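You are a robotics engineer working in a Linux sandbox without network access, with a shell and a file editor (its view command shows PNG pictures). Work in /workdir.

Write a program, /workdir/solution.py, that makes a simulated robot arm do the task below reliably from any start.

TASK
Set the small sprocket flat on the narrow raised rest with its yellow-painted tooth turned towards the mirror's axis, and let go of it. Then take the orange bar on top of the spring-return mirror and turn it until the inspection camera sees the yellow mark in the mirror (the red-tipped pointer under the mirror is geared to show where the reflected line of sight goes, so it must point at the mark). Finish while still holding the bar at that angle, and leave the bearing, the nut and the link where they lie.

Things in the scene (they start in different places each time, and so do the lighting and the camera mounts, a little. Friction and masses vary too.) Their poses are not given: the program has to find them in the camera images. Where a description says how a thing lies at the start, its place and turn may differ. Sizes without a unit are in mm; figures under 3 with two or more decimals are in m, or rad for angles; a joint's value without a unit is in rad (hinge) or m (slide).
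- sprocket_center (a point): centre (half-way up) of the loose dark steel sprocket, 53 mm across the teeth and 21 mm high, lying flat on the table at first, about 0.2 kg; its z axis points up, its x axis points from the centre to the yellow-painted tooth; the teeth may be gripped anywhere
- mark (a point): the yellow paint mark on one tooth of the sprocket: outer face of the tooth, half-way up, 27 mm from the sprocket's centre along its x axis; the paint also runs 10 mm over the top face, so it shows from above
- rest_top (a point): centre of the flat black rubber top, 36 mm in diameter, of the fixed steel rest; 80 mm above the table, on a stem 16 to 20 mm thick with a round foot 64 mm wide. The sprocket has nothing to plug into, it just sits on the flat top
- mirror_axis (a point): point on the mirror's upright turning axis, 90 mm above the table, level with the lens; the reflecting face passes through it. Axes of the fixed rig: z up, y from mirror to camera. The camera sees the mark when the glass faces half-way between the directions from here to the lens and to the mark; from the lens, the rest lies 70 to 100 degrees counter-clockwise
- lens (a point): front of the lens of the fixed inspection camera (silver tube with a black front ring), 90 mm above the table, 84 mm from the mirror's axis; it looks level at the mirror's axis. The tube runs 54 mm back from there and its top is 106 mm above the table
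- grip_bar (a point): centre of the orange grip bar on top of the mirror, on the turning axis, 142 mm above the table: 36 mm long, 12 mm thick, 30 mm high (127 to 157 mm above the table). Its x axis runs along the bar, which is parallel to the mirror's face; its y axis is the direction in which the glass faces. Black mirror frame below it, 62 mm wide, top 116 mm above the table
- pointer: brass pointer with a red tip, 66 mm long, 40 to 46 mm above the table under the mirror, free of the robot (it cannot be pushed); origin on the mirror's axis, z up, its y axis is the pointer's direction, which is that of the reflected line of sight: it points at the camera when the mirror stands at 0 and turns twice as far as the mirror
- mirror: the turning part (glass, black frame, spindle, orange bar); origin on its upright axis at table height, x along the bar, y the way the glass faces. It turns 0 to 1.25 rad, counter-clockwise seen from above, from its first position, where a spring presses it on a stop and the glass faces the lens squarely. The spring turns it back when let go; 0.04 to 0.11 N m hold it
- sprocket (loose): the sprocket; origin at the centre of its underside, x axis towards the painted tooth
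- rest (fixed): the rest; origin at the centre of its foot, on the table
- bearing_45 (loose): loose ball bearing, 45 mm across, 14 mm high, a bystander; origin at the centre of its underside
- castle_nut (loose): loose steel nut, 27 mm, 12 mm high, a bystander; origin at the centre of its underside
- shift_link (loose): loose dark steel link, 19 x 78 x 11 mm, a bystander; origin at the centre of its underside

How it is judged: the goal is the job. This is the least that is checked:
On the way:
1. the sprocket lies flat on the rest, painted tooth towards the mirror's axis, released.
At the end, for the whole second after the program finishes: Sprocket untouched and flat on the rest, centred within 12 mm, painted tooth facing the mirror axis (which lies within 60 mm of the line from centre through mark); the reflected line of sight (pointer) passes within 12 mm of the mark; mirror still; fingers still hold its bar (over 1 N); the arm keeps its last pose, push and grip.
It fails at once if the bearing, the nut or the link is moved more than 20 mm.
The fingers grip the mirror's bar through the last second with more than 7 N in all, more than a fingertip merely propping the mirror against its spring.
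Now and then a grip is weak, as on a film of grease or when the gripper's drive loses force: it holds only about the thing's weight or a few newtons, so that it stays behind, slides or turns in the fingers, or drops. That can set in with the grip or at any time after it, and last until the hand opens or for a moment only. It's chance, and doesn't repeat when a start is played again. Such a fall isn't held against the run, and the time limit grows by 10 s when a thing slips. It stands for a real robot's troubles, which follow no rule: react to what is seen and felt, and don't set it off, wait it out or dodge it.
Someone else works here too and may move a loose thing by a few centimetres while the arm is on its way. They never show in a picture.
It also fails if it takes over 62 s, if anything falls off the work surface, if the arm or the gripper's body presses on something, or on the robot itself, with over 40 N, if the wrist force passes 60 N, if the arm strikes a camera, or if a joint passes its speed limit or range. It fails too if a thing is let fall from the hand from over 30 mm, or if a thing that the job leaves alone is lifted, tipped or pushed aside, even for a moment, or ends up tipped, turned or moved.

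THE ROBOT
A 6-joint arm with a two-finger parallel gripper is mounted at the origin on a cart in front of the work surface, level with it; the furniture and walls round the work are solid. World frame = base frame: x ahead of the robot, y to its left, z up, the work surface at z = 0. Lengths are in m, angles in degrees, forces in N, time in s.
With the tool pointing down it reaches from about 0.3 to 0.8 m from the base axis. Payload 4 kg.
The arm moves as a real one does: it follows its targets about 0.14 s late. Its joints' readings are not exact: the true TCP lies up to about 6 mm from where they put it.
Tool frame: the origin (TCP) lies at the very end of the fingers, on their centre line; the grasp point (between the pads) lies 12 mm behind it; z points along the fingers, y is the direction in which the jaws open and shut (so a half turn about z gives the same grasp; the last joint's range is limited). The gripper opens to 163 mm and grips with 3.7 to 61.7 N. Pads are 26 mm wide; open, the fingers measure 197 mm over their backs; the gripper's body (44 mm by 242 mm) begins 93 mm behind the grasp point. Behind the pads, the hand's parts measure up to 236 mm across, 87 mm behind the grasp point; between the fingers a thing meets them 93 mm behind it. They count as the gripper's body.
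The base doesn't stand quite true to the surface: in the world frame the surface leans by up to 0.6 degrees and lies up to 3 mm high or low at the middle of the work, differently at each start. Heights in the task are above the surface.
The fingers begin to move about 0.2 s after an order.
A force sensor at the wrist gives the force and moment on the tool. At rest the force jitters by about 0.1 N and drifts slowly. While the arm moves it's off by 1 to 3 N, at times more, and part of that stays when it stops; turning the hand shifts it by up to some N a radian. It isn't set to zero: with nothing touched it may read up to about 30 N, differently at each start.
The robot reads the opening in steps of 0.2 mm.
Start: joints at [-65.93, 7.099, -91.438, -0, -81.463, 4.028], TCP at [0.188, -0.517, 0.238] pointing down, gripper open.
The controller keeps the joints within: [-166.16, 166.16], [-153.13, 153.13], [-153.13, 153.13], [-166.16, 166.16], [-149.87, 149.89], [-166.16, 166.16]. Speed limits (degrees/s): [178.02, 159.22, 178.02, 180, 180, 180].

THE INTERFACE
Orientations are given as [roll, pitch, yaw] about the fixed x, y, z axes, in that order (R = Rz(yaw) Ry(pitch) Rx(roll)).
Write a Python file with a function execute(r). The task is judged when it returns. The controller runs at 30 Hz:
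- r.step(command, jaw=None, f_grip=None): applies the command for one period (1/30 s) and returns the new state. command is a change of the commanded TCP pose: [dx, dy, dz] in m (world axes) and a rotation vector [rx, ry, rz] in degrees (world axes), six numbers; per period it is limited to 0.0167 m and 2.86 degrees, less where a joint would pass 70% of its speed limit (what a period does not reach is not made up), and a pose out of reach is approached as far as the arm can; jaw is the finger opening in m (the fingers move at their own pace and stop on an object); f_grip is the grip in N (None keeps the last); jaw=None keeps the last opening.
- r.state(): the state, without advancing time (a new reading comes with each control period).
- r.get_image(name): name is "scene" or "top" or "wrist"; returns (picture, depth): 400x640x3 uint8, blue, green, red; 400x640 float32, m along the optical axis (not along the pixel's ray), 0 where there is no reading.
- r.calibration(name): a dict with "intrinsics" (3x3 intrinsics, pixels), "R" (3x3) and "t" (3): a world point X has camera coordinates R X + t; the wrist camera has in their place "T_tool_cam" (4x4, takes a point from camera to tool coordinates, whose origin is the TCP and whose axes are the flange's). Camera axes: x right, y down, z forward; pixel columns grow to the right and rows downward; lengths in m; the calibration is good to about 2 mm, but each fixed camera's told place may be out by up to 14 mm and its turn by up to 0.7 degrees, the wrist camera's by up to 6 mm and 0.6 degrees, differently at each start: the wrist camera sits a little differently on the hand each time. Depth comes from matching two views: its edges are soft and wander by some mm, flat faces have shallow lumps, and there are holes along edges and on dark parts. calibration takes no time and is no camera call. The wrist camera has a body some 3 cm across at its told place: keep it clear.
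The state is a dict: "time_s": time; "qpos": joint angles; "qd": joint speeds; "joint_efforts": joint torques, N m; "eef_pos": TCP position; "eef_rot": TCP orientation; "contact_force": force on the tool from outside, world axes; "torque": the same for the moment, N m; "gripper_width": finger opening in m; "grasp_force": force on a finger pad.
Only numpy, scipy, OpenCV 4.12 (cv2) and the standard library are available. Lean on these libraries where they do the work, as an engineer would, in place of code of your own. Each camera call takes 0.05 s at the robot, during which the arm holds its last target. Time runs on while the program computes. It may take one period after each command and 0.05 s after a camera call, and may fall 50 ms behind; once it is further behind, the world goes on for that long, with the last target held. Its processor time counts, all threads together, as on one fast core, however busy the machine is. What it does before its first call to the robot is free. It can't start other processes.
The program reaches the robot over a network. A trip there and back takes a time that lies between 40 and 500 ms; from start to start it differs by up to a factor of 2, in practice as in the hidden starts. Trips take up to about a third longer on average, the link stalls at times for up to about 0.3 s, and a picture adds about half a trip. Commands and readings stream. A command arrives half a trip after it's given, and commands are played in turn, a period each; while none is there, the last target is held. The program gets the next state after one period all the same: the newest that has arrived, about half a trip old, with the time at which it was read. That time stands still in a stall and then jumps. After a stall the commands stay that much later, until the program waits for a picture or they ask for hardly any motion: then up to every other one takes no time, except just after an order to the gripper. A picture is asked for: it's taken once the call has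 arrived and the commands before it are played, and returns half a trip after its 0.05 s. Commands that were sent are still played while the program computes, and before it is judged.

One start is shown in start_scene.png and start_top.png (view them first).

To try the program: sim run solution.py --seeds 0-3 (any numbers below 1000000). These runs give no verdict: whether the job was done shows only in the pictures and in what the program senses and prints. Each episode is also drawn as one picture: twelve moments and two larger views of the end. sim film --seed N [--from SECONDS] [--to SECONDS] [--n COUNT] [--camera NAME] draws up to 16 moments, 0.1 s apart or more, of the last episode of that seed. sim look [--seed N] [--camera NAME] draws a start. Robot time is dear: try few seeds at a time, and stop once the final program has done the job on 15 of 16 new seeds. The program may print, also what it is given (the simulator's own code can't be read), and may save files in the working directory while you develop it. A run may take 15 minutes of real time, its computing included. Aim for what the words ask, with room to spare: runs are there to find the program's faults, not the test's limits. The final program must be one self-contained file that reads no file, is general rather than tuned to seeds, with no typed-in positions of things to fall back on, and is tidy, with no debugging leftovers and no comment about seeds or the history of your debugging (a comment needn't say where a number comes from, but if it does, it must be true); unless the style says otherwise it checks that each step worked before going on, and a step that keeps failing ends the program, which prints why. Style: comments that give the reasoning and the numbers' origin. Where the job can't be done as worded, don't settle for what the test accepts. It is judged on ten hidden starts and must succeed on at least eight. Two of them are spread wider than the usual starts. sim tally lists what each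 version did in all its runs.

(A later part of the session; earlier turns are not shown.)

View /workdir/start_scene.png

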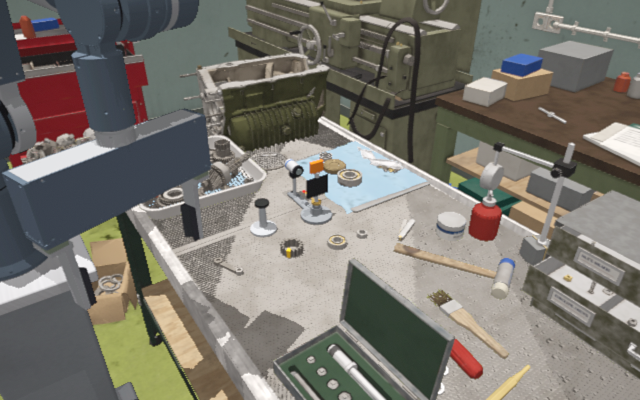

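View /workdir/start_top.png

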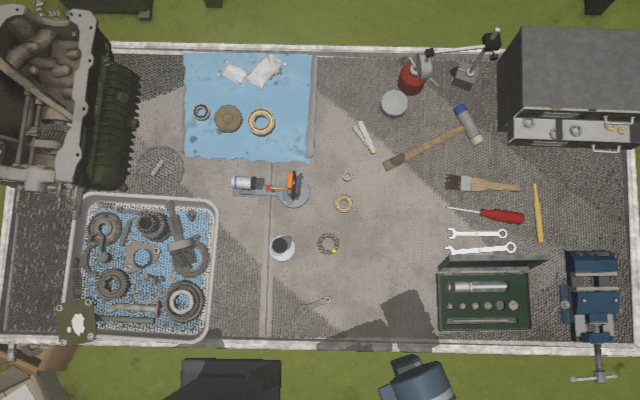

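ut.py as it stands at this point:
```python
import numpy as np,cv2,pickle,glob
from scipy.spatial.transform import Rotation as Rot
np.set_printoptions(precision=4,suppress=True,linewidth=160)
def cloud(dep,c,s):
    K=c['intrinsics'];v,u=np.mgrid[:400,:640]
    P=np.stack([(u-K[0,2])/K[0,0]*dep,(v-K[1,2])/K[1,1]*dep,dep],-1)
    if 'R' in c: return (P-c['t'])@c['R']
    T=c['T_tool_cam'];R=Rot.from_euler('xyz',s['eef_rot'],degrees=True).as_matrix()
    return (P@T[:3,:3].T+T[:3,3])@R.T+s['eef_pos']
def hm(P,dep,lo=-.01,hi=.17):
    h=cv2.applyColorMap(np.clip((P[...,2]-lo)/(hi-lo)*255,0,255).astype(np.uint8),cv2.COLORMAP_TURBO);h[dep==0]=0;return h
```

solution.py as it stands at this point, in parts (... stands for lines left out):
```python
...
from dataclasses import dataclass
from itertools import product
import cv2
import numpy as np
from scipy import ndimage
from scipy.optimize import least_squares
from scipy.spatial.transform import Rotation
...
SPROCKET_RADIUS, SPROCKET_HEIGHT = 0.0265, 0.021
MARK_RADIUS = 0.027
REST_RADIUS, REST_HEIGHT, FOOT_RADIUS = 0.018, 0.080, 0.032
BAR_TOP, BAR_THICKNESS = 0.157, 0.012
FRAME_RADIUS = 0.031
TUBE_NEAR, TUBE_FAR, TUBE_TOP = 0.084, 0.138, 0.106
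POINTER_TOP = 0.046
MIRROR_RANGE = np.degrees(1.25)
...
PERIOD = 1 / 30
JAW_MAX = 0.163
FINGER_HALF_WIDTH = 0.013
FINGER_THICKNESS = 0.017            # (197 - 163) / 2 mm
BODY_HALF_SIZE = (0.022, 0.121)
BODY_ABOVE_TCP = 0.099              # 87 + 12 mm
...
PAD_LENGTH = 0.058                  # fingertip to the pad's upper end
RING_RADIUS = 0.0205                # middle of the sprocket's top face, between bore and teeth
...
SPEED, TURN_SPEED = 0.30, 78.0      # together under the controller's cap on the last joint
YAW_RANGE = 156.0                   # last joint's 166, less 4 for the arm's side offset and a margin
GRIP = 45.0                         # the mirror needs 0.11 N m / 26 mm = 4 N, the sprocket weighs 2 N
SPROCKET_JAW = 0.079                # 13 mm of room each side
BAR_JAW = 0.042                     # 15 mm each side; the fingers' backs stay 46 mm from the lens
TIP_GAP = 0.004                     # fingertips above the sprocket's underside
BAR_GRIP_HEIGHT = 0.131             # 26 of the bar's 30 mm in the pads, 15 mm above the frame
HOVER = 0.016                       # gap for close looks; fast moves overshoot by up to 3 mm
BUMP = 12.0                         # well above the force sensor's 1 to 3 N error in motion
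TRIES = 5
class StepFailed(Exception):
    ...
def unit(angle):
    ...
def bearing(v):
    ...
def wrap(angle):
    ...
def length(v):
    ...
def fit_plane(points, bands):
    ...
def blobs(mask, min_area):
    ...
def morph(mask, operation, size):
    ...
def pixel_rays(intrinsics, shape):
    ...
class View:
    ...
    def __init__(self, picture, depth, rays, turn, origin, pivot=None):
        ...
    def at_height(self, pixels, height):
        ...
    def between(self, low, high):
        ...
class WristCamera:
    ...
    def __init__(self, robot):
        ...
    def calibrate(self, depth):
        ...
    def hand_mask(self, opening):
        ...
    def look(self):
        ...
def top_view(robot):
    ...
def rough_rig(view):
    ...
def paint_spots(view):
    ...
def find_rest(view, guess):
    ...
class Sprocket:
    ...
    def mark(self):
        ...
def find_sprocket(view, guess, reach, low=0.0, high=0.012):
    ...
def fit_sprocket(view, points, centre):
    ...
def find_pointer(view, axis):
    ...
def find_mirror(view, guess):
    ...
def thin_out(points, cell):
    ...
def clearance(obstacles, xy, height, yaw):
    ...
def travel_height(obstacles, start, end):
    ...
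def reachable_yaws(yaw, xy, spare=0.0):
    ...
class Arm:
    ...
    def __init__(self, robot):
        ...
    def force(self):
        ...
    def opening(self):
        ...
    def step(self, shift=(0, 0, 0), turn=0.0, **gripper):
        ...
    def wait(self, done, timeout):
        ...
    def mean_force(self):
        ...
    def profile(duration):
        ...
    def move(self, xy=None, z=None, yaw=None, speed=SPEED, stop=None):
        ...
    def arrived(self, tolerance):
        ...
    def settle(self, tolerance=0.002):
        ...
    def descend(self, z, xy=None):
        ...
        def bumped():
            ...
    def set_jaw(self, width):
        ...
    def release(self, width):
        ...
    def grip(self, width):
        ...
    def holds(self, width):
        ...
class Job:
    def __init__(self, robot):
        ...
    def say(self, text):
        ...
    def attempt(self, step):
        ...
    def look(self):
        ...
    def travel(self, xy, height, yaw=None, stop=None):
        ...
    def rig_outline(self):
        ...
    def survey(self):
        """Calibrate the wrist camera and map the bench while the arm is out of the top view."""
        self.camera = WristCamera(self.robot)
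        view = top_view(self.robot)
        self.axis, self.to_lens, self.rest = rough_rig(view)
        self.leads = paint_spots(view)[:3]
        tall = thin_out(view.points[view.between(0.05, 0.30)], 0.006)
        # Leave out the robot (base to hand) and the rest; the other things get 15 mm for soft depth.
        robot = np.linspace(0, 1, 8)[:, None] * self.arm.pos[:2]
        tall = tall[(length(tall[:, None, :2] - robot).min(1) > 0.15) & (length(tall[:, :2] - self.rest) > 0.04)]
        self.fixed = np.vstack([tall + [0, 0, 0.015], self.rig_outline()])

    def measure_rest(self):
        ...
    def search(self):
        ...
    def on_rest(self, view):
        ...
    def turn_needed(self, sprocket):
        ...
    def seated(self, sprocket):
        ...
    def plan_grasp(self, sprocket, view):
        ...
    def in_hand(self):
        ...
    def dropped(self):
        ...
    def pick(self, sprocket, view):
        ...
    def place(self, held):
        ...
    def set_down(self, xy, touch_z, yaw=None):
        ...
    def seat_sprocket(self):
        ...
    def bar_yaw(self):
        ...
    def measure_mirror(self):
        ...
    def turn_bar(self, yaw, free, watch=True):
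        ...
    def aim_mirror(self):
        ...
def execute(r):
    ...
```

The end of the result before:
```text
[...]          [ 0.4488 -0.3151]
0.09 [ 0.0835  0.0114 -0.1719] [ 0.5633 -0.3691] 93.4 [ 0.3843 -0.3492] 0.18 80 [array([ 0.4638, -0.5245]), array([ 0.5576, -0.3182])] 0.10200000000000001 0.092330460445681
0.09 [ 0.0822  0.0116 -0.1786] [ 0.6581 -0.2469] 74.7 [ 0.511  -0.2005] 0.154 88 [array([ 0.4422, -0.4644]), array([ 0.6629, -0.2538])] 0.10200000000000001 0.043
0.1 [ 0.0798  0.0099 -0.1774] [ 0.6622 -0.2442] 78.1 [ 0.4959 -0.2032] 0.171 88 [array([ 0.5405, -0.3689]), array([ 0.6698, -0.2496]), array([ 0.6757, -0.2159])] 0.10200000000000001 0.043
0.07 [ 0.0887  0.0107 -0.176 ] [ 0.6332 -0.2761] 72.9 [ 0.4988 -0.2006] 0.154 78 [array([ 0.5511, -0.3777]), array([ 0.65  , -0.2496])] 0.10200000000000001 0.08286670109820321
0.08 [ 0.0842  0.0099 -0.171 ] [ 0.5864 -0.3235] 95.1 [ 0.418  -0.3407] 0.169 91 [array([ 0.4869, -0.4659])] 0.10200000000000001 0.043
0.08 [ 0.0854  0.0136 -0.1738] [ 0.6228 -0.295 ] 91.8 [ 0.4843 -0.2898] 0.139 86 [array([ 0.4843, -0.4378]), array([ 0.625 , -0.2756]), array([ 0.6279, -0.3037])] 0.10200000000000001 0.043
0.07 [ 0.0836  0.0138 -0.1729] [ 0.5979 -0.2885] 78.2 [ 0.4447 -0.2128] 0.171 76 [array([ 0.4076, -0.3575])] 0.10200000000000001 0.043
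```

```bash
cd /workdir; python3 - <<'E'
s=open('solution.py').read()
s=s.replace("self.leads = paint_spots(view)[:3]","""# The brass pointer, 66 mm long, is yellow too.
        self.leads = [xy for xy in paint_spots(view) if length(xy - self.axis) > 0.066][:2]""")
open('solution.py','w').write(s)
E
cat > go.sh <<'E'
cat solution.py rec.py > dev.py; sim run dev.py --seeds $1 | tee -a runs.log
E
cat > tr.py <<'E'
from ut import *
import sys
L,I,C=pickle.load(open(sys.argv[1],'rb'));a,b,n=map(float,sys.argv[2:5])
p=I[0][2]['eef_pos'].copy()
for i,(c,k,s) in enumerate(L):
    p=p+c[:3]
    if a<=s['time_s']<=b and (i%int(n)==0 or k):print('%.2f'%s['time_s'],np.round(p*1e3,1),np.round((s['eef_pos']-p)*1e3,1),'%.1f'%s['eef_rot'][2],np.round(s['contact_force'],1),'tz %.2f w %.1f g %.1f'%(s['torque'][2],s['gripper_width']*1e3,s['grasp_force']),k or '')
T=[cv2.putText(x[0].copy(),'%d %.1f'%(i,s['time_s']),(5,25),0,.8,(0,0,255),2) for i,(n,x,s) in enumerate(I)][2:]
T+=[T[0]*0]*(-len(T)%3)
cv2.imwrite('m.png',np.vstack([np.hstack(T[i:i+3]) for i in range(0,len(T),3)]))
E
sh go.sh 1; python3 tr.py $(ls -t d/r_*|head -1) 0 62 5
```

View /workdir/m.png

```text
seed 1: ran (30.67 s)
  peaks (forces smoothed over 0.04 s; joint_speed as a share of its limit): {'wrist_N': 13.66, 'joint_speed': 0.46}
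  printed:
    d/r_172733808.pkl
      6.6 s  seat_sprocket: things were moved while the arm was on its way
     20.1 s  sprocket released on the rest: 0.5 mm off centre, tilted 1.6 deg, tooth +0.8 deg from the mirror's axis
     27.2 s  mirror angle by the layout 43.9 deg, by the pointer 43.3 deg
     28.9 s  holding the mirror at 43.6 deg with 45 N
seed 1 drawn, picture: /workdir/pics/film_10_1.png
1 run
0.53 [ 188.5 -516.6  238.2] [ 0.  -0.1  0.1] -70.0 [ 1.  -4.8 -2.3] tz 0.01 w 163.3 g 0.0 {'jaw': 0.079, 'f_grip': 45.0}
0.69 [ 192.8 -511.4  236. ] [-4.3 -5.2  2.2] -70.0 [ 0.7 -4.9 -2.2] tz 0.01 w 163.3 g 0.0 
0.86 [ 215.3 -484.4  224.7] [-24.8 -31.1  13.5] -70.2 [-0.2 -5.5 -2.1] tz 0.01 w 155.3 g 0.0 
1.02 [ 244.9 -448.8  209.9] [-38.7 -48.   20. ] -70.2 [-0.4 -5.7 -2.2] tz 0.01 w 124.2 g 0.0 
1.18 [ 274.6 -413.2  195. ] [-42.3 -51.3  22. ] -70.1 [-0.4 -5.  -2.6] tz 0.00 w 93.1 g 0.0 
1.36 [ 304.3 -377.5  180.1] [-41.5 -50.5  22.3] -70.0 [ 1.2 -4.9 -1.8] tz 0.01 w 79.5 g 0.0 
1.52 [ 334.  -341.8  165.2] [-42.  -51.5  22.6] -70.0 [ 0.9 -4.9 -1.8] tz 0.01 w 79.1 g 0.0 
1.69 [ 363.7 -306.2  150.3] [-42.1 -51.5  22.6] -70.0 [ 0.2 -5.2 -2.5] tz 0.01 w 79.1 g 0.0 
1.86 [ 393.1 -270.9  135.6] [-41.6 -51.3  23.3] -70.0 [ 0.6 -4.3  0. ] tz 0.01 w 79.1 g 0.0 
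2.02 [ 412.  -248.2  126.1] [-30.4 -38.6  19.2] -70.0 [ 0.4 -4.8 -2.6] tz 0.00 w 79.1 g 0.0 
2.18 [ 414.2 -245.5  125. ] [ -9.5 -12.6   7.8] -69.8 [ 2.1 -3.2 -2.9] tz 0.00 w 79.1 g 0.0 
2.34 [ 414.2 -245.5  125. ] [-1.1 -1.3  2. ] -69.8 [ 0.8 -4.2 -2.3] tz 0.01 w 79.1 g 0.0 
2.70 [ 414.2 -245.5  125. ] [-0.4 -0.7  0.7] -70.0 [ 0.6 -4.8 -2. ] tz 0.00 w 79.1 g 0.0 {'jaw': 0.079, 'f_grip': 45.0}
2.73 [ 414.2 -245.6  125. ] [-0.4 -0.6  0.6] -70.0 [ 0.5 -4.8 -2.2] tz 0.01 w 79.1 g 0.0 
2.90 [ 414.6 -257.3  125.1] [-0.7 11.5  0.2] -70.0 [ 0.7 -4.7 -2.4] tz 0.01 w 79.1 g 0.0 
3.07 [ 416.  -298.4  125.6] [-2.3 50.  -1.5] -69.7 [ 0.2 -3.5 -2.4] tz 0.00 w 79.1 g 0.0 
3.23 [ 417.6 -346.5  126.1] [-0.8 67.5 -0.3] -69.6 [ 1.4 -3.6 -3.1] tz 0.00 w 79.1 g 0.0 
3.39 [ 419.2 -394.6  126.6] [-0.6 71.6 -1. ] -69.8 [ 1.1 -5.2 -2.4] tz 0.01 w 79.1 g 0.0 
3.57 [ 420.8 -442.6  127.1] [-0.8 69.2 -1.6] -69.9 [-0.2 -4.9 -3.7] tz 0.01 w 79.1 g 0.0 
3.73 [ 422.1 -483.8  127.5] [-0.5 62.1 -1.5] -69.9 [ 1.  -4.3 -2.6] tz 0.01 w 79.1 g 0.0 
3.90 [ 422.5 -495.4  127.7] [ 0.7 28.1 -1.6] -70.0 [-0.1 -5.3 -2.6] tz 0.01 w 79.1 g 0.0 
4.07 [ 422.5 -495.5  127.7] [ 1.1  3.2 -3.1] -70.1 [ 1.3 -5.2 -2.2] tz 0.01 w 79.1 g 0.0 
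4.23 [ 422.5 -495.5  127.7] [-0.1  1.4 -2.2] -69.9 [ 1.  -5.1 -2.1] tz 0.02 w 79.1 g 0.0 
4.60 [ 422.6 -495.6  127.6] [0.1 0.3 0.5] -69.9 [ 1.1 -4.8 -2.4] tz 0.01 w 79.1 g 0.0 
4.76 [ 425.6 -497.   123.7] [-3.   1.5  4.5] -70.0 [ 1.  -4.9 -2.4] tz 0.01 w 79.1 g 0.0 
4.93 [ 433.3 -500.7  113.9] [-9.7  4.1 14.7] -72.7 [ 0.3 -4.7 -1.8] tz 0.01 w 79.1 g 0.0 
5.10 [ 441.6 -504.7  103.3] [-13.9   4.1  18.4] -81.8 [ 0.2 -4.4 -2.3] tz 0.03 w 79.1 g 0.0 
5.27 [ 448.6 -508.1   94.2] [-13.7   3.3  16.2] -93.8 [ 0.3 -4.9 -2.9] tz 0.03 w 79.1 g 0.0 
5.43 [ 450.6 -509.1   91.6] [-8.   0.6  8.4] -105.2 [ 0.2 -5.3 -3. ] tz 0.04 w 79.1 g 0.0 
5.60 [ 450.7 -509.1   89.2] [-4.  -1.3  4.8] -111.2 [-0.4 -4.8 -2.6] tz 0.04 w 79.1 g 0.0 
5.76 [ 450.7 -509.1   69. ] [-2.  -1.7 24. ] -112.5 [-0.9 -4.8 -2. ] tz 0.05 w 79.1 g 0.0 
5.93 [ 450.7 -509.1   45.2] [ 2.1 -3.3 38.4] -112.5 [-0.1 -5.4 -1.2] tz 0.04 w 79.1 g 0.0 
6.09 [ 450.7 -509.1   40.5] [-0.  -0.4 14.8] -112.5 [-0.3 -4.6 -2.6] tz 0.05 w 79.1 g 0.0 
6.26 [ 450.7 -509.1   40.5] [-1.4  1.2 -0.7] -112.5 [-0.6 -4.7 -2.8] tz 0.05 w 79.1 g 0.0 
6.60 [ 450.7 -509.1   40.5] [-0.2  0.2 -0.6] -112.5 [-0.4 -4.9 -2.3] tz 0.05 w 79.1 g 0.0 {'jaw': 0.079, 'f_grip': 45.0}
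6.63 [ 450.7 -509.1   40.6] [-0.2  0.1 -0.5] -112.5 [-0.4 -5.  -2.2] tz 0.05 w 79.1 g 0.0 
6.80 [ 450.7 -509.1   51. ] [ -0.   -0.  -10.2] -112.5 [-0.6 -4.9 -2.6] tz 0.05 w 79.1 g 0.0 
6.96 [ 450.7 -509.1   81.2] [ -0.7   0.6 -37.2] -112.5 [-1.2 -4.6 -2.9] tz 0.05 w 79.1 g 0.0 
7.13 [ 450.7 -509.1   91.6] [ -1.    1.  -22.5] -112.5 [-1.1 -3.9 -1.5] tz 0.05 w 79.1 g 0.0 
7.30 [ 451.1 -507.7   94.4] [ 1.4 -3.3 -1.4] -112.5 [-0.5 -5.9 -1.5] tz 0.05 w 79.1 g 0.0 
7.47 [ 454.5 -497.7  115.3] [ -3.2 -11.4 -21.1] -112.5 [-0.2 -5.8 -1.8] tz 0.05 w 79.1 g 0.0 
7.62 [ 456.6 -491.3  128.4] [ -3.8 -11.4 -24.5] -112.5 [-1.2 -5.3 -3.2] tz 0.05 w 79.1 g 0.0 
7.80 [ 456.7 -491.1  128.8] [ 0.9 -3.2 -1.3] -112.4 [-0.9 -5.1 -0.2] tz 0.04 w 79.1 g 0.0 
7.97 [ 456.7 -491.1  128.8] [ 1.1 -0.8  2.6] -112.4 [-0.1 -5.2 -1.9] tz 0.05 w 79.1 g 0.0 
8.32 [ 456.6 -491.3  128.4] [0.2 0.3 0.7] -112.5 [-0.4 -5.  -2.1] tz 0.05 w 79.1 g 0.0 
8.49 [ 454.1 -497.6  114.9] [ 2.7  6.6 14.1] -112.5 [-0.1 -5.  -2.1] tz 0.05 w 79.1 g 0.0 
8.66 [ 450.2 -507.5   93.4] [ 6.8 13.6 28.7] -112.3 [-0.6 -4.6 -1.6] tz 0.05 w 79.1 g 0.0 
8.82 [ 449.7 -508.9   90.5] [2.2 5.7 9.3] -112.5 [-0.4 -6.1 -2.6] tz 0.05 w 79.1 g 0.0 
8.98 [ 449.7 -508.9   82.8] [-1.3  1.5  5.5] -112.6 [-0.7 -5.1 -2.8] tz 0.04 w 79.1 g 0.0 
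9.15 [ 449.7 -508.9   56.5] [ 0.6 -0.6 31.1] -112.5 [-0.2 -5.  -1. ] tz 0.04 w 79.1 g 0.0 
9.32 [ 449.7 -508.9   40.5] [ 1.2 -1.3 30.2] -112.5 [-0.3 -5.1 -2. ] tz 0.05 w 79.1 g 0.0 
9.49 [ 449.7 -508.9   39.5] [-1.4  1.4  3.4] -112.5 [-0.8 -4.6 -3.7] tz 0.05 w 79.1 g 0.0 
9.65 [ 449.7 -508.9   39.5] [-0.9  0.8 -1.2] -112.5 [-0.3 -5.3 -2.1] tz 0.05 w 79.1 g 0.0 
10.03 [ 449.7 -508.9   38.8] [-0.2  0.3  0.5] -112.5 [-0.4 -5.1 -2.1] tz 0.04 w 79.1 g 0.0 
10.19 [ 449.6 -509.    32.5] [0.1 0.2 7. ] -112.5 [-0.5 -4.7 -2.1] tz 0.05 w 79.1 g 0.0 
10.37 [ 449.4 -509.2   22.6] [ 1.7 -1.1 16. ] -112.5 [-0.5 -5.2 -1.6] tz 0.05 w 79.1 g 0.0 
10.53 [ 449.2 -509.5   13. ] [ 1.4 -0.7 16.4] -112.5 [-0.6 -5.7 -2.1] tz 0.05 w 79.1 g 0.0 
10.70 [ 449.2 -509.6    8.1] [0.  0.2 8.9] -112.5 [-0.6 -5.3 -1.8] tz 0.05 w 79.1 g 0.0 
10.87 [ 449.2 -509.6    7.8] [-0.2  0.2  1.9] -112.5 [-0.9 -5.  -2.4] tz 0.05 w 79.1 g 0.0 
11.00 [ 449.2 -509.6    7.8] [-0.1  0.   0.4] -112.5 [-0.5 -5.4 -2.2] tz 0.05 w 79.1 g 0.0 {'jaw': 0.0, 'f_grip': 45.0}
11.03 [ 449.2 -509.6    7.8] [ 0.  -0.1  0.5] -112.5 [-0.3 -5.  -1.9] tz 0.05 w 79.1 g 0.0 
11.20 [ 449.2 -509.6    7.8] [ 0.1 -0.1  0.4] -112.5 [-0.2 -5.1 -2.1] tz 0.05 w 79.1 g 0.0 
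11.37 [ 449.2 -509.6    7.8] [ 0.1 -0.2  0.4] -112.5 [-0.3 -5.1 -2.1] tz 0.06 w 68.3 g 0.0 
11.53 [ 449.2 -509.6    7.8] [ 0.1 -0.2  0.5] -112.5 [-0.  -5.4 -1.5] tz 0.05 w 51.2 g 45.0 
11.70 [ 449.2 -509.6    8.3] [ 0.1 -0.2 -0.1] -112.5 [-0.2 -5.4 -1.3] tz 0.05 w 51.2 g 45.0 
11.87 [ 449.2 -509.6   16.5] [ 0.1 -0.2 -8.2] -112.5 [-0.1 -5.2 -1.6] tz 0.05 w 51.2 g 45.0 
12.03 [ 449.2 -509.6   26.5] [ -0.8   0.8 -17.1] -112.5 [ 0.1 -5.3 -5.6] tz 0.05 w 51.2 g 45.0 
12.20 [ 449.2 -509.6   27.8] [-1.9  1.8 -7.9] -112.5 [-0.6 -4.4 -4.8] tz 0.05 w 51.2 g 45.0 
12.36 [ 449.2 -509.6   27.8] [-0.1  0.   0. ] -112.5 [-0.2 -5.1 -4.6] tz 0.05 w 51.2 g 45.0 
12.72 [ 449.2 -509.6   31.4] [ 0.  -0.1 -3. ] -112.5 [-0.6 -5.2 -5. ] tz 0.04 w 51.2 g 45.0 
12.89 [ 449.2 -509.6   62.3] [ -0.3   0.2 -33.3] -112.5 [-0.1 -5.3 -5.7] tz 0.05 w 51.2 g 45.0 
13.06 [ 449.2 -509.6   98.6] [ -2.    1.9 -54.4] -112.5 [-1.1 -4.7 -6.9] tz 0.05 w 51.2 g 45.0 
13.22 [ 449.2 -509.6  105.7] [  0.5  -0.5 -19.7] -112.5 [ 0.7 -5.4 -3.5] tz 0.05 w 51.2 g 45.0 
13.38 [ 449.1 -507.4  105.7] [ 1.7 -3.9  0.8] -112.5 [-0.3 -4.8 -3.8] tz 0.05 w 51.2 g 45.0 
13.56 [ 449.  -496.1  105.7] [  0.6 -14.    1. ] -111.6 [-0.1 -5.6 -4.3] tz 0.04 w 51.2 g 45.0 
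13.72 [ 448.9 -481.2  105.7] [ -2.4 -22.2  -1. ] -105.2 [-0.3 -5.9 -5.7] tz 0.02 w 51.2 g 45.0 
13.89 [ 448.7 -466.3  105.7] [ -2.6 -23.3  -0.6] -93.7 [ 0.5 -6.3 -5.3] tz 0.02 w 51.2 g 45.0 
14.06 [ 448.6 -451.4  105.7] [ -2.3 -23.4   0. ] -81.0 [ 0.7 -5.6 -5.1] tz 0.02 w 51.2 g 45.0 
14.22 [ 448.4 -436.5  105.7] [ -2.2 -23.4  -0. ] -68.2 [ 0.3 -5.1 -3.5] tz 0.01 w 51.2 g 45.0 
14.39 [ 448.3 -421.6  105.7] [ -2.1 -23.4   0. ] -55.4 [ 1.2 -4.6 -4.4] tz -0.01 w 51.2 g 45.0 
14.56 [ 448.1 -406.7  105.7] [ -2.1 -23.4   0.1] -42.5 [ 1.  -3.4 -5.6] tz -0.02 w 51.2 g 45.0 
14.72 [ 448.  -391.7  105.7] [ -2.  -24.2   0.1] -30.3 [ 1.1 -4.1 -4.8] tz -0.02 w 51.2 g 45.0 
14.89 [ 447.9 -376.8  105.7] [ -1.9 -23.5   0.2] -16.9 [ 2.2 -4.2 -4.8] tz -0.04 w 51.2 g 45.0 
15.06 [ 447.7 -361.9  105.7] [ -1.8 -23.5   0.2] -4.0 [ 1.8 -2.5 -4.7] tz -0.04 w 51.2 g 45.0 
15.22 [ 447.6 -347.   105.7] [ -1.7 -23.5   0.2] 8.8 [ 1.2 -2.8 -5.7] tz -0.03 w 51.2 g 45.0 
15.39 [ 447.4 -332.1  105.7] [ -1.7 -23.5   0.3] 21.6 [ 1.6 -2.8 -4.5] tz -0.04 w 51.2 g 45.0 
15.53 [ 447.3 -319.3  105.7] [ -1.6 -23.6   0.3] 32.5 [ 0.5 -1.7 -5. ] tz -0.02 w 51.2 g 45.0 
15.72 [ 447.2 -315.7  105.7] [ -1.7 -11.1   0.5] 45.9 [ 0.5 -1.6 -5.7] tz -0.04 w 51.2 g 45.0 
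15.89 [ 447.2 -315.7  105.7] [-1.7 -3.7  0.7] 52.2 [ 0.3 -1.5 -5.5] tz -0.02 w 51.2 g 45.0 
16.06 [ 447.2 -315.7  105.7] [-1.  -1.8  0.4] 53.9 [ 0.3 -2.2 -5.4] tz -0.02 w 51.2 g 45.0 
16.42 [ 447.2 -315.7  105.6] [-0.1 -0.3  0.4] 54.3 [ 0.4 -1.7 -5.2] tz -0.02 w 51.2 g 45.0 
16.58 [ 447.3 -315.7  103.2] [-0.  -0.   2.7] 54.3 [ 0.2 -1.9 -5.2] tz -0.03 w 51.2 g 45.0 
16.75 [ 447.3 -315.9   97.2] [ 0.3 -0.1  8.3] 54.3 [-0.1 -1.7 -4.5] tz -0.03 w 51.2 g 45.0 
16.92 [ 447.4 -316.1   92.2] [ 0.8 -0.2  9.5] 54.3 [ 0.7 -1.9 -4.4] tz -0.03 w 51.2 g 45.0 
17.08 [ 447.4 -316.1   91.3] [-0.1  0.3  2.9] 54.3 [ 0.1 -1.9 -5.4] tz -0.03 w 51.2 g 45.0 
17.25 [ 447.4 -316.1   91.3] [-0.1  0.3  0.2] 54.3 [ 0.4 -1.6 -5.2] tz -0.02 w 51.2 g 45.0 
17.42 [ 447.4 -316.1   90.9] [0.1 0.2 0.6] 54.3 [ 0.2 -1.4 -5. ] tz -0.02 w 51.2 g 45.0 
17.58 [ 447.4 -316.1   89.9] [0.3 0.1 1.7] 54.3 [ 0.5 -1.6 -5. ] tz -0.02 w 51.2 g 45.0 
17.75 [ 447.4 -316.1   88.9] [ 0.4 -0.   2.4] 54.3 [ 0.5 -1.8 -4.6] tz -0.03 w 51.2 g 45.0 
17.92 [ 447.4 -316.1   87.9] [0.2 0.1 2.1] 54.3 [ 0.7 -1.4 -5. ] tz -0.02 w 51.2 g 45.0 
18.08 [ 447.4 -316.1   86.9] [0.1 0.2 1.9] 54.3 [ 0.6 -1.8 -4.9] tz -0.03 w 51.2 g 45.0 
18.24 [ 447.4 -316.1   85.9] [0.2 0.2 2. ] 54.3 [ 0.4 -1.5 -4.7] tz -0.03 w 51.2 g 45.0 
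18.38 [ 447.4 -316.1   86.3] [0.2 0.1 1.3] 54.3 [-1.7 -0.8  4.7] tz -0.02 w 51.2 g 45.0 {'jaw': 0.079, 'f_grip': 45.0}
18.42 [ 447.4 -316.1   86.3] [0.2 0.1 1.3] 54.3 [-2.4 -0.9  5.7] tz -0.02 w 51.2 g 45.0 
18.57 [ 447.4 -316.1   86.3] [0.3 0.  1.2] 54.3 [-2.7  0.2 10.9] tz -0.02 w 51.2 g 45.0 
18.75 [ 447.4 -316.1   86.3] [ 0.5 -0.1  1. ] 54.3 [ 0.3 -1.9 -1.6] tz -0.03 w 55.5 g 0.0 
18.92 [ 447.4 -316.1   86.3] [ 0.4 -0.   0.5] 54.3 [ 0.3 -2.  -2.1] tz -0.02 w 77.3 g 0.0 
19.08 [ 447.4 -316.1   89.6] [ 0.3  0.  -3. ] 54.3 [ 0.3 -1.7 -1.9] tz -0.02 w 79.1 g 0.0 
19.25 [ 447.4 -316.1  107.2] [  0.3  -0.  -20.6] 54.3 [ 0.4 -2.  -1.7] tz -0.03 w 79.1 g 0.0 
19.42 [ 447.4 -316.1  124.8] [ -3.    2.  -34.4] 54.3 [ 0.2 -1.6 -3.3] tz -0.02 w 79.1 g 0.0 
19.58 [ 447.4 -316.1  128.2] [ -0.5   0.5 -15. ] 54.3 [ 0.3 -2.1 -2.1] tz -0.03 w 79.1 g 0.0 
19.75 [ 447.4 -316.1  128.2] [ 1.5 -0.7  0.1] 54.3 [ 0.3 -2.1 -1.6] tz -0.03 w 79.1 g 0.0 
20.08 [ 447.4 -316.1  128.2] [0.1 0.1 0.6] 54.3 [ 0.3 -1.7 -2.3] tz -0.02 w 79.1 g 0.0 
20.25 [ 447.4 -316.1  139.1] [ -0.1  -0.1 -10.3] 54.3 [ 0.6 -1.9 -2.3] tz -0.03 w 79.1 g 0.0 
20.41 [ 447.4 -316.1  170.9] [ -1.5   0.7 -39.6] 54.3 [ 0.3 -1.6 -3.6] tz -0.02 w 79.1 g 0.0 
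20.59 [ 447.4 -316.1  181.8] [ -0.5   0.2 -23.1] 54.3 [-0.  -2.7 -2.2] tz -0.03 w 79.1 g 0.0 
20.66 [ 447.4 -316.1  181.9] [  0.7  -0.6 -11. ] 54.3 [-0.1 -2.2 -1.5] tz -0.03 w 79.1 g 0.0 {'jaw': 0.12, 'f_grip': 45.0}
20.76 [ 448.  -316.   181.9] [ 1.1 -1.3 -0.4] 54.3 [ 0.3 -1.9 -1.3] tz -0.02 w 79.1 g 0.0 
20.93 [ 457.3 -314.   181.9] [-9.5 -2.4  0.8] 54.0 [ 0.4 -2.  -2.1] tz -0.02 w 79.1 g 0.0 
21.09 [ 475.2 -310.3  181.9] [-24.1  -6.3   0.9] 49.6 [-0.2 -2.2 -2.4] tz -0.01 w 103.5 g 0.0 
21.26 [ 493.8 -306.4  181.9] [-27.5  -7.6   1. ] 39.4 [ 0.2 -1.5 -2.6] tz -0.03 w 119.4 g 0.0 
21.41 [ 511.8 -302.7  181.9] [-28.8  -7.9   0.6] 28.4 [ 0.9 -2.9 -2.1] tz -0.04 w 119.9 g 0.0 
21.58 [ 521.  -300.8  181.9] [-18.8  -5.9   0.5] 15.4 [ 0.6 -2.8 -2.3] tz -0.06 w 120.1 g 0.0 
21.76 [ 521.6 -300.7  181.9] [-5.1 -3.2  0.1] 6.4 [ 1.7 -2.6 -1.8] tz -0.05 w 120.1 g 0.0 
21.93 [ 521.6 -300.7  181.9] [-1.9 -2.1 -0. ] 4.0 [ 1.1 -3.1 -2.4] tz -0.05 w 120.1 g 0.0 
22.09 [ 521.6 -300.7  181.9] [-1.1 -1.   0.2] 3.7 [ 1.3 -2.7 -2.2] tz -0.04 w 120.1 g 0.0 
22.32 [ 521.6 -300.7  181.9] [-0.2 -0.3  0.6] 3.7 [ 1.5 -3.1 -2.2] tz -0.05 w 120.1 g 0.0 {'jaw': 0.042, 'f_grip': 45.0}
22.45 [ 524.1 -300.9  181.9] [-2.5  0.   0.7] 3.8 [ 1.4 -2.9 -2.4] tz -0.04 w 120.1 g 0.0 
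22.62 [ 544.5 -302.7  181.9] [-22.    1.9   0.7] 3.8 [ 1.1 -2.7 -2. ] tz -0.03 w 117.7 g 0.0 
22.78 [ 576.4 -305.5  181.9] [-40.9   3.6   1.6] 3.9 [ 0.6 -2.4 -1.6] tz -0.04 w 89.0 g 0.0 
22.95 [ 604.  -308.   181.9] [-40.7   3.4   1.2] 4.3 [ 1.7 -2.3 -1. ] tz -0.04 w 56.4 g 0.0 
23.12 [ 611.8 -308.7  181.9] [-18.1   1.3  -0.1] 4.7 [ 1.5 -2.5 -3.2] tz -0.03 w 42.6 g 0.0 
23.18 [ 611.9 -308.7  181.9] [-9.   0.5 -0.9] 4.8 [ 2.7 -2.9 -2.1] tz -0.03 w 42.1 g 0.0 {'jaw': 0.042, 'f_grip': 45.0}
23.28 [ 611.9 -308.7  181.9] [-1.6 -0.1 -1.8] 4.9 [ 1.6 -2.4 -2. ] tz -0.04 w 42.1 g 0.0 
23.45 [ 611.9 -308.7  181.8] [-0.8  0.2 -1.3] 4.9 [ 1.3 -2.5 -2. ] tz -0.04 w 41.9 g 0.0 
23.62 [ 611.9 -308.7  178.2] [-0.7  0.2  3.1] 4.9 [ 1.4 -2.8 -1.9] tz -0.05 w 41.9 g 0.0 
23.77 [ 611.9 -308.7  169.2] [-0.7  0.1 12.2] 4.9 [ 1.1 -2.5 -2. ] tz -0.04 w 41.9 g 0.0 
23.95 [ 611.9 -308.7  159.5] [ 1.8 -1.  18.7] 4.9 [ 1.6 -2.  -1.4] tz -0.04 w 41.9 g 0.0 
24.12 [ 611.9 -308.7  149.8] [ 0.2 -0.2 15.4] 4.9 [ 1.3 -2.7 -2.3] tz -0.03 w 41.9 g 0.0 
24.27 [ 611.9 -308.7  140.2] [-0.1 -0.1 14.4] 4.9 [ 1.8 -3.  -1.4] tz -0.03 w 41.9 g 0.0 
24.45 [ 611.9 -308.7  134. ] [ 0.  -0.2 10.6] 4.9 [ 1.5 -2.9 -1.6] tz -0.04 w 41.9 g 0.0 
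24.62 [ 611.9 -308.7  133.3] [-0.3 -0.   3. ] 4.9 [ 1.4 -2.6 -2.7] tz -0.03 w 41.9 g 0.0 
24.78 [ 611.9 -308.7  133.3] [-0.2 -0.1  0.4] 4.9 [ 1.5 -2.3 -2.4] tz -0.03 w 41.9 g 0.0 
24.92 [ 611.9 -308.7  133.3] [ 0.  -0.2  0.4] 4.9 [ 1.4 -2.6 -2. ] tz -0.05 w 41.9 g 0.0 {'jaw': 0.0, 'f_grip': 45.0}
24.95 [ 611.9 -308.7  133.3] [ 0.1 -0.2  0.4] 4.9 [ 1.4 -2.7 -2. ] tz -0.02 w 41.9 g 0.0 
25.11 [ 611.9 -308.7  133.3] [ 0.1 -0.2  0.4] 4.9 [ 1.5 -2.7 -2. ] tz -0.03 w 41.9 g 0.0 
25.28 [ 611.9 -308.7  133.3] [ 0.1 -0.2  0.4] 4.9 [ 1.8 -2.7 -2. ] tz -0.03 w 31.3 g 0.0 
25.45 [ 611.9 -308.7  133.3] [ 0.2 -0.7  0.4] 4.9 [-1.9 -9.7 -0.2] tz -0.08 w 11.9 g 45.1 
25.61 [ 611.8 -308.7  133.3] [ 0.2 -0.7  0.4] 4.9 [-1.4 -8.5  0.6] tz -0.08 w 11.9 g 45.1 
25.78 [ 611.8 -308.8  133.3] [ 0.2 -0.7  0.3] 4.9 [-1.5 -8.7  0.6] tz -0.08 w 11.9 g 45.1 
25.95 [ 611.8 -308.8  133.3] [ 0.2 -0.6  0.3] 6.7 [-1.4 -6.9  1.4] tz -0.10 w 11.9 g 45.1 
26.12 [ 611.8 -308.8  133.4] [ 0.2 -0.5  0.3] 11.3 [-2.1 -3.3  1.8] tz -0.11 w 11.9 g 45.1 
26.28 [ 611.8 -308.8  133.4] [ 0.2 -0.5  0.2] 17.0 [-2.2  1.   2.9] tz -0.13 w 11.9 g 45.1 
26.45 [ 611.7 -308.8  133.4] [ 0.2 -0.4  0.2] 22.8 [-3.2  1.4  3. ] tz -0.13 w 11.9 g 45.1 
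26.62 [ 611.7 -308.8  133.5] [ 0.2 -0.3  0.1] 28.4 [-3.2  2.2  3. ] tz -0.13 w 11.9 g 45.1 
26.77 [ 611.6 -308.7  133.6] [ 0.2 -0.3  0. ] 31.6 [-3.5  1.9  6.2] tz -0.14 w 11.9 g 45.1 
26.95 [ 611.5 -308.6  133.7] [ 0.3 -0.3 -0.1] 32.7 [-3.4  2.2  6. ] tz -0.13 w 11.9 g 45.1 
27.32 [ 611.5 -308.6  133.7] [ 0.3 -0.4 -0.1] 32.8 [-2.8  1.4  7.5] tz -0.13 w 11.9 g 45.1 
27.48 [ 611.4 -308.5  133.9] [ 0.4 -0.4 -0.3] 32.9 [-2.9  1.6  7.5] tz -0.14 w 11.9 g 45.1 
27.63 [ 611.4 -308.5  134. ] [ 0.4 -0.5 -0.4] 33.9 [-3.4  2.4  7.9] tz -0.13 w 11.9 g 45.1 
27.81 [ 611.3 -308.4  134.1] [ 0.5 -0.4 -0.5] 38.0 [-4.2  1.5  8.4] tz -0.15 w 11.9 g 45.1 
27.98 [ 611.2 -308.4  134.3] [ 0.4 -0.4 -0.7] 43.5 [-3.6  2.1 10.1] tz -0.15 w 11.9 g 45.1 
28.15 [ 611.2 -308.3  134.5] [ 0.4 -0.4 -0.9] 47.2 [-1.7  1.9  7.6] tz -0.15 w 11.9 g 45.1 
28.32 [ 611.1 -308.2  134.6] [ 0.4 -0.4 -1. ] 48.2 [-0.2  0.1  6. ] tz -0.12 w 11.9 g 45.1 
28.48 [ 611.1 -308.2  134.6] [ 0.4 -0.4 -1. ] 48.4 [ 0.7 -0.5  4.8] tz -0.14 w 11.9 g 45.1 
28.64 [ 611.1 -308.2  134.6] [ 0.4 -0.4 -1. ] 48.4 [ 1.6 -1.1  4. ] tz -0.12 w 11.9 g 45.1 
28.81 [ 611.1 -308.2  134.6] [ 0.4 -0.4 -1. ] 48.4 [ 1.4 -1.2  4.1] tz -0.13 w 11.9 g 45.1
```

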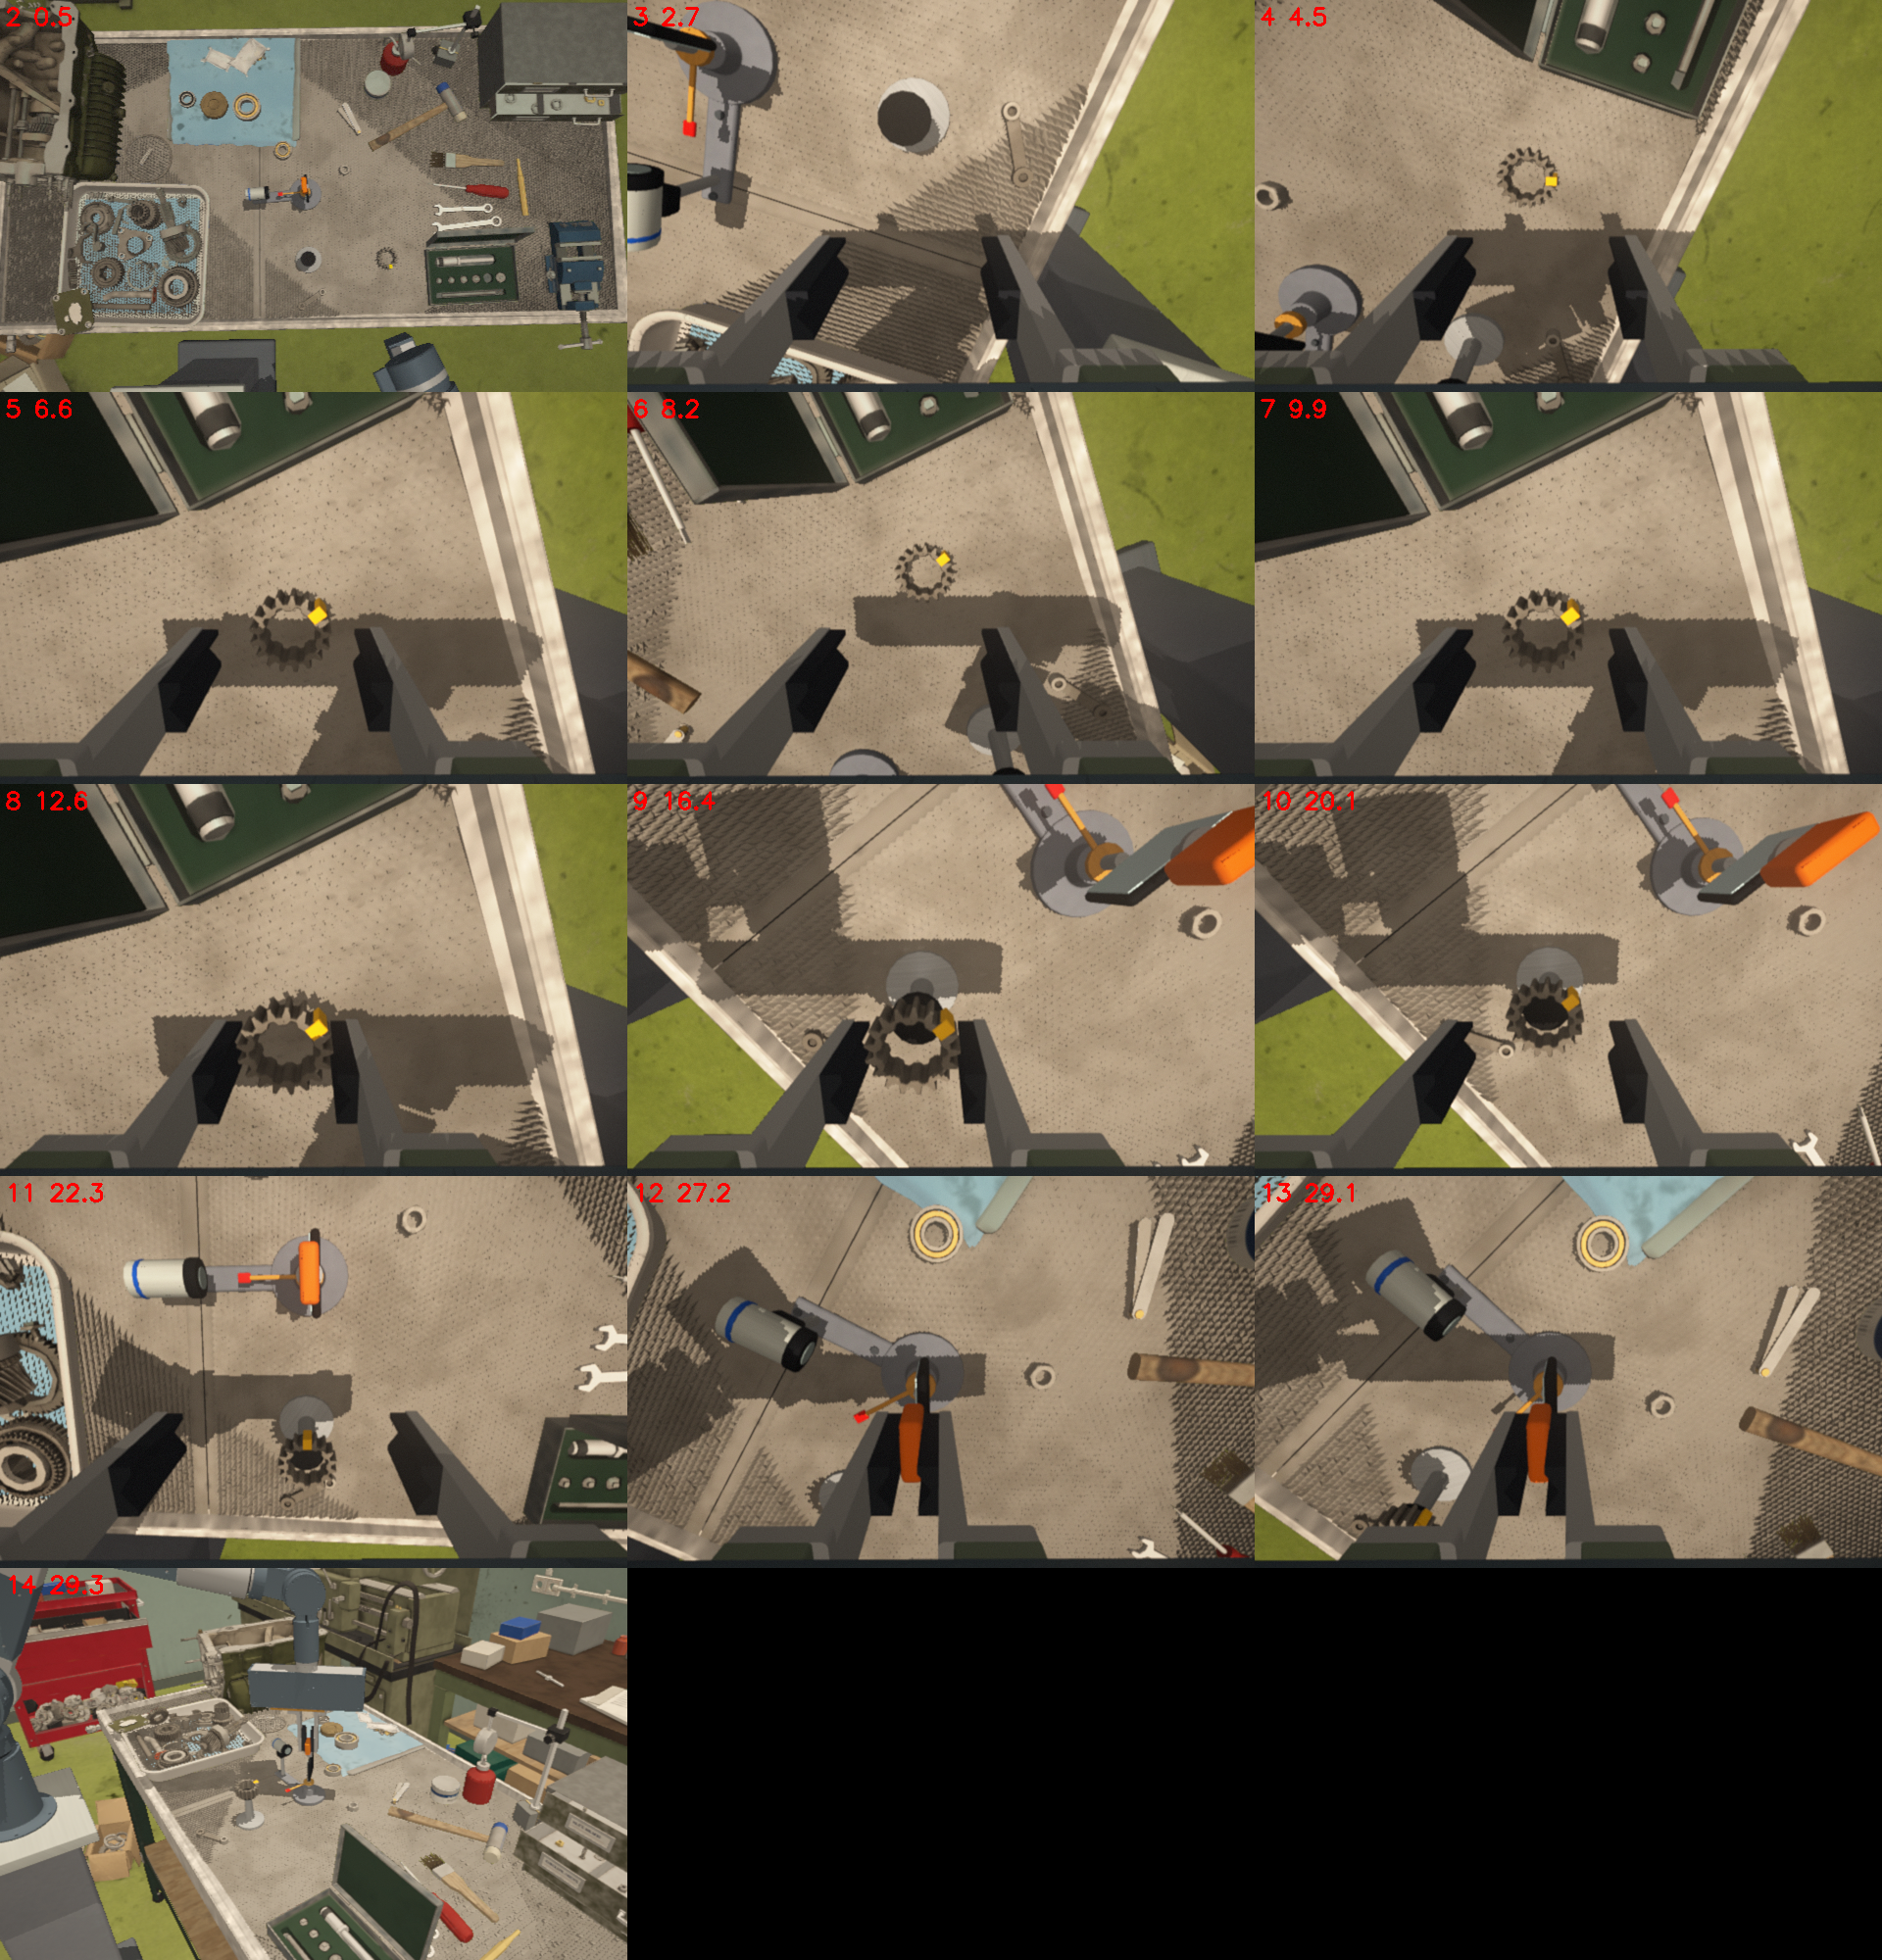

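```bash
cd /workdir; cat > rp.py <<'E'
from ut import *
import solution as S,sys
class F:
    def __init__(s,f):s.L,s.I,s.C=pickle.load(open(f,'rb'));s.k=-1
    def calibration(s,n):return s.C[n]
    def get_image(s,n):s.k+=1;return s.I[s.k][1]
    def state(s):return s.I[max(s.k,0)][2]
def load(f):
    r=F(f);j=S.Job(r);j.survey();return r,j
def view(r,j,k):r.k=k-1;return j.camera.look()
def ortho(v,im,c,h,half=.036,n=360):
    g=np.linspace(-half,half,n);X,Y=np.meshgrid(g,-g);P=np.stack([X+c[0],Y+c[1],X*0+h],-1)-v.origin
    M=np.array([v.rays[0,1]-v.rays[0,0],v.rays[1,0]-v.rays[0,0],v.rays[0,0]]).T;q=P@np.linalg.inv(M).T
    o=cv2.remap(im,np.float32(q[...,0]/q[...,2]),np.float32(q[...,1]/q[...,2]),cv2.INTER_CUBIC);return ((o/255)**.6*255).astype('u1')
def grid(T,w=5):
    T=T+[T[0]*0]*(-len(T)%w);return np.vstack([np.hstack(T[i:i+w]) for i in range(0,len(T),w)])
def draw(v,im,sp):
    o=ortho(v,im,sp.xy,sp.underside+.021);cv2.circle(o,(180,180),132,(0,255,0));cv2.circle(o,(180,180),85,(0,255,0))
    if sp.heading is not None:u=S.unit(sp.heading);cv2.line(o,(180,180),(int(180+170*u[0]),int(180-170*u[1])),(255,0,0))
    return o
if __name__=='__main__':
    r,j=load(sys.argv[1]);v=view(r,j,3);c=S.find_rest(v,j.rest);o=ortho(v,r.I[3][1][0],c,.08);cv2.circle(o,(180,180),90,(0,255,0));T=[o]
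    for k in range(4,len(r.I)-3):
        v=view(r,j,k);im=r.I[k][1][0];p=r.state()['eef_pos'];t=p[2]-v.table_z
        sp=S.find_sprocket(v,p[:2],.015,t-.016,t+.004) if r.state()['grasp_force']>1 else S.find_sprocket(v,c,.02,.08,.084) or S.find_sprocket(v,p[:2],.1)
        if not sp:continue
        near=v.solid&v.between(.006,.25)&(S.length(v.xy-sp.xy)>.0325)&(S.length(v.xy-sp.xy)<.07)
        print(k,sp.xy,round(sp.underside,4),round(sp.tilt,1),sp.heading,np.median(cv2.cvtColor(im,cv2.COLOR_BGR2HSV)[v.yellow&v.valid&(S.length(v.xy-sp.xy)<.035)],0),near.sum(),np.argwhere(near)[:3].tolist(),v.height[near][:3]);T.append(draw(v,im,sp))
    cv2.imwrite('m.png',grid(T))
E
python3 rp.py d/r_172733808.pkl
```

View /workdir/m.png

```text
4 [ 0.4506 -0.5091] -0.0002 1.2 -166.29366248416298 [ 25. 216. 247.] 1 [[190, 245]] [0.0061]
5 [ 0.449  -0.5096] 0.0001 1.2 -165.8810473936075 [ 24. 221. 249.] 2 [[256, 253], [277, 271]] [0.0066 0.006 ]
6 [ 0.4497 -0.5089] -0.0002 1.4 -165.1808981842729 [ 26. 213. 250.] 0 [] []
7 [ 0.4491 -0.5096] 0.0001 1.1 -165.67370072464587 [ 24. 221. 248.] 6 [[275, 268], [276, 268], [283, 314]] [0.007  0.0082 0.0062]
8 [ 0.4484 -0.5096] 0.0201 2.5 -165.0579838820812 [ 21. 224. 228.] 1 [[305, 264]] [0.0292]
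9 [ 0.4475 -0.3157] 0.0983 3.6 1.7909949379771246 [ 20. 220. 169.] 10 [[183, 328], [183, 329], [186, 331]] [0.0064 0.0065 0.0065]
10 [ 0.4483 -0.3156] 0.08 1.6 0.9531960136557169 [ 19. 216. 172.] 0 [] []
11 [ 0.4495 -0.3164] 0.0797 1.3 2.9371146834913366 [ 19. 223. 136.] 9 [[260, 287], [261, 288], [262, 288]] [0.0067 0.0071 0.0065]
```

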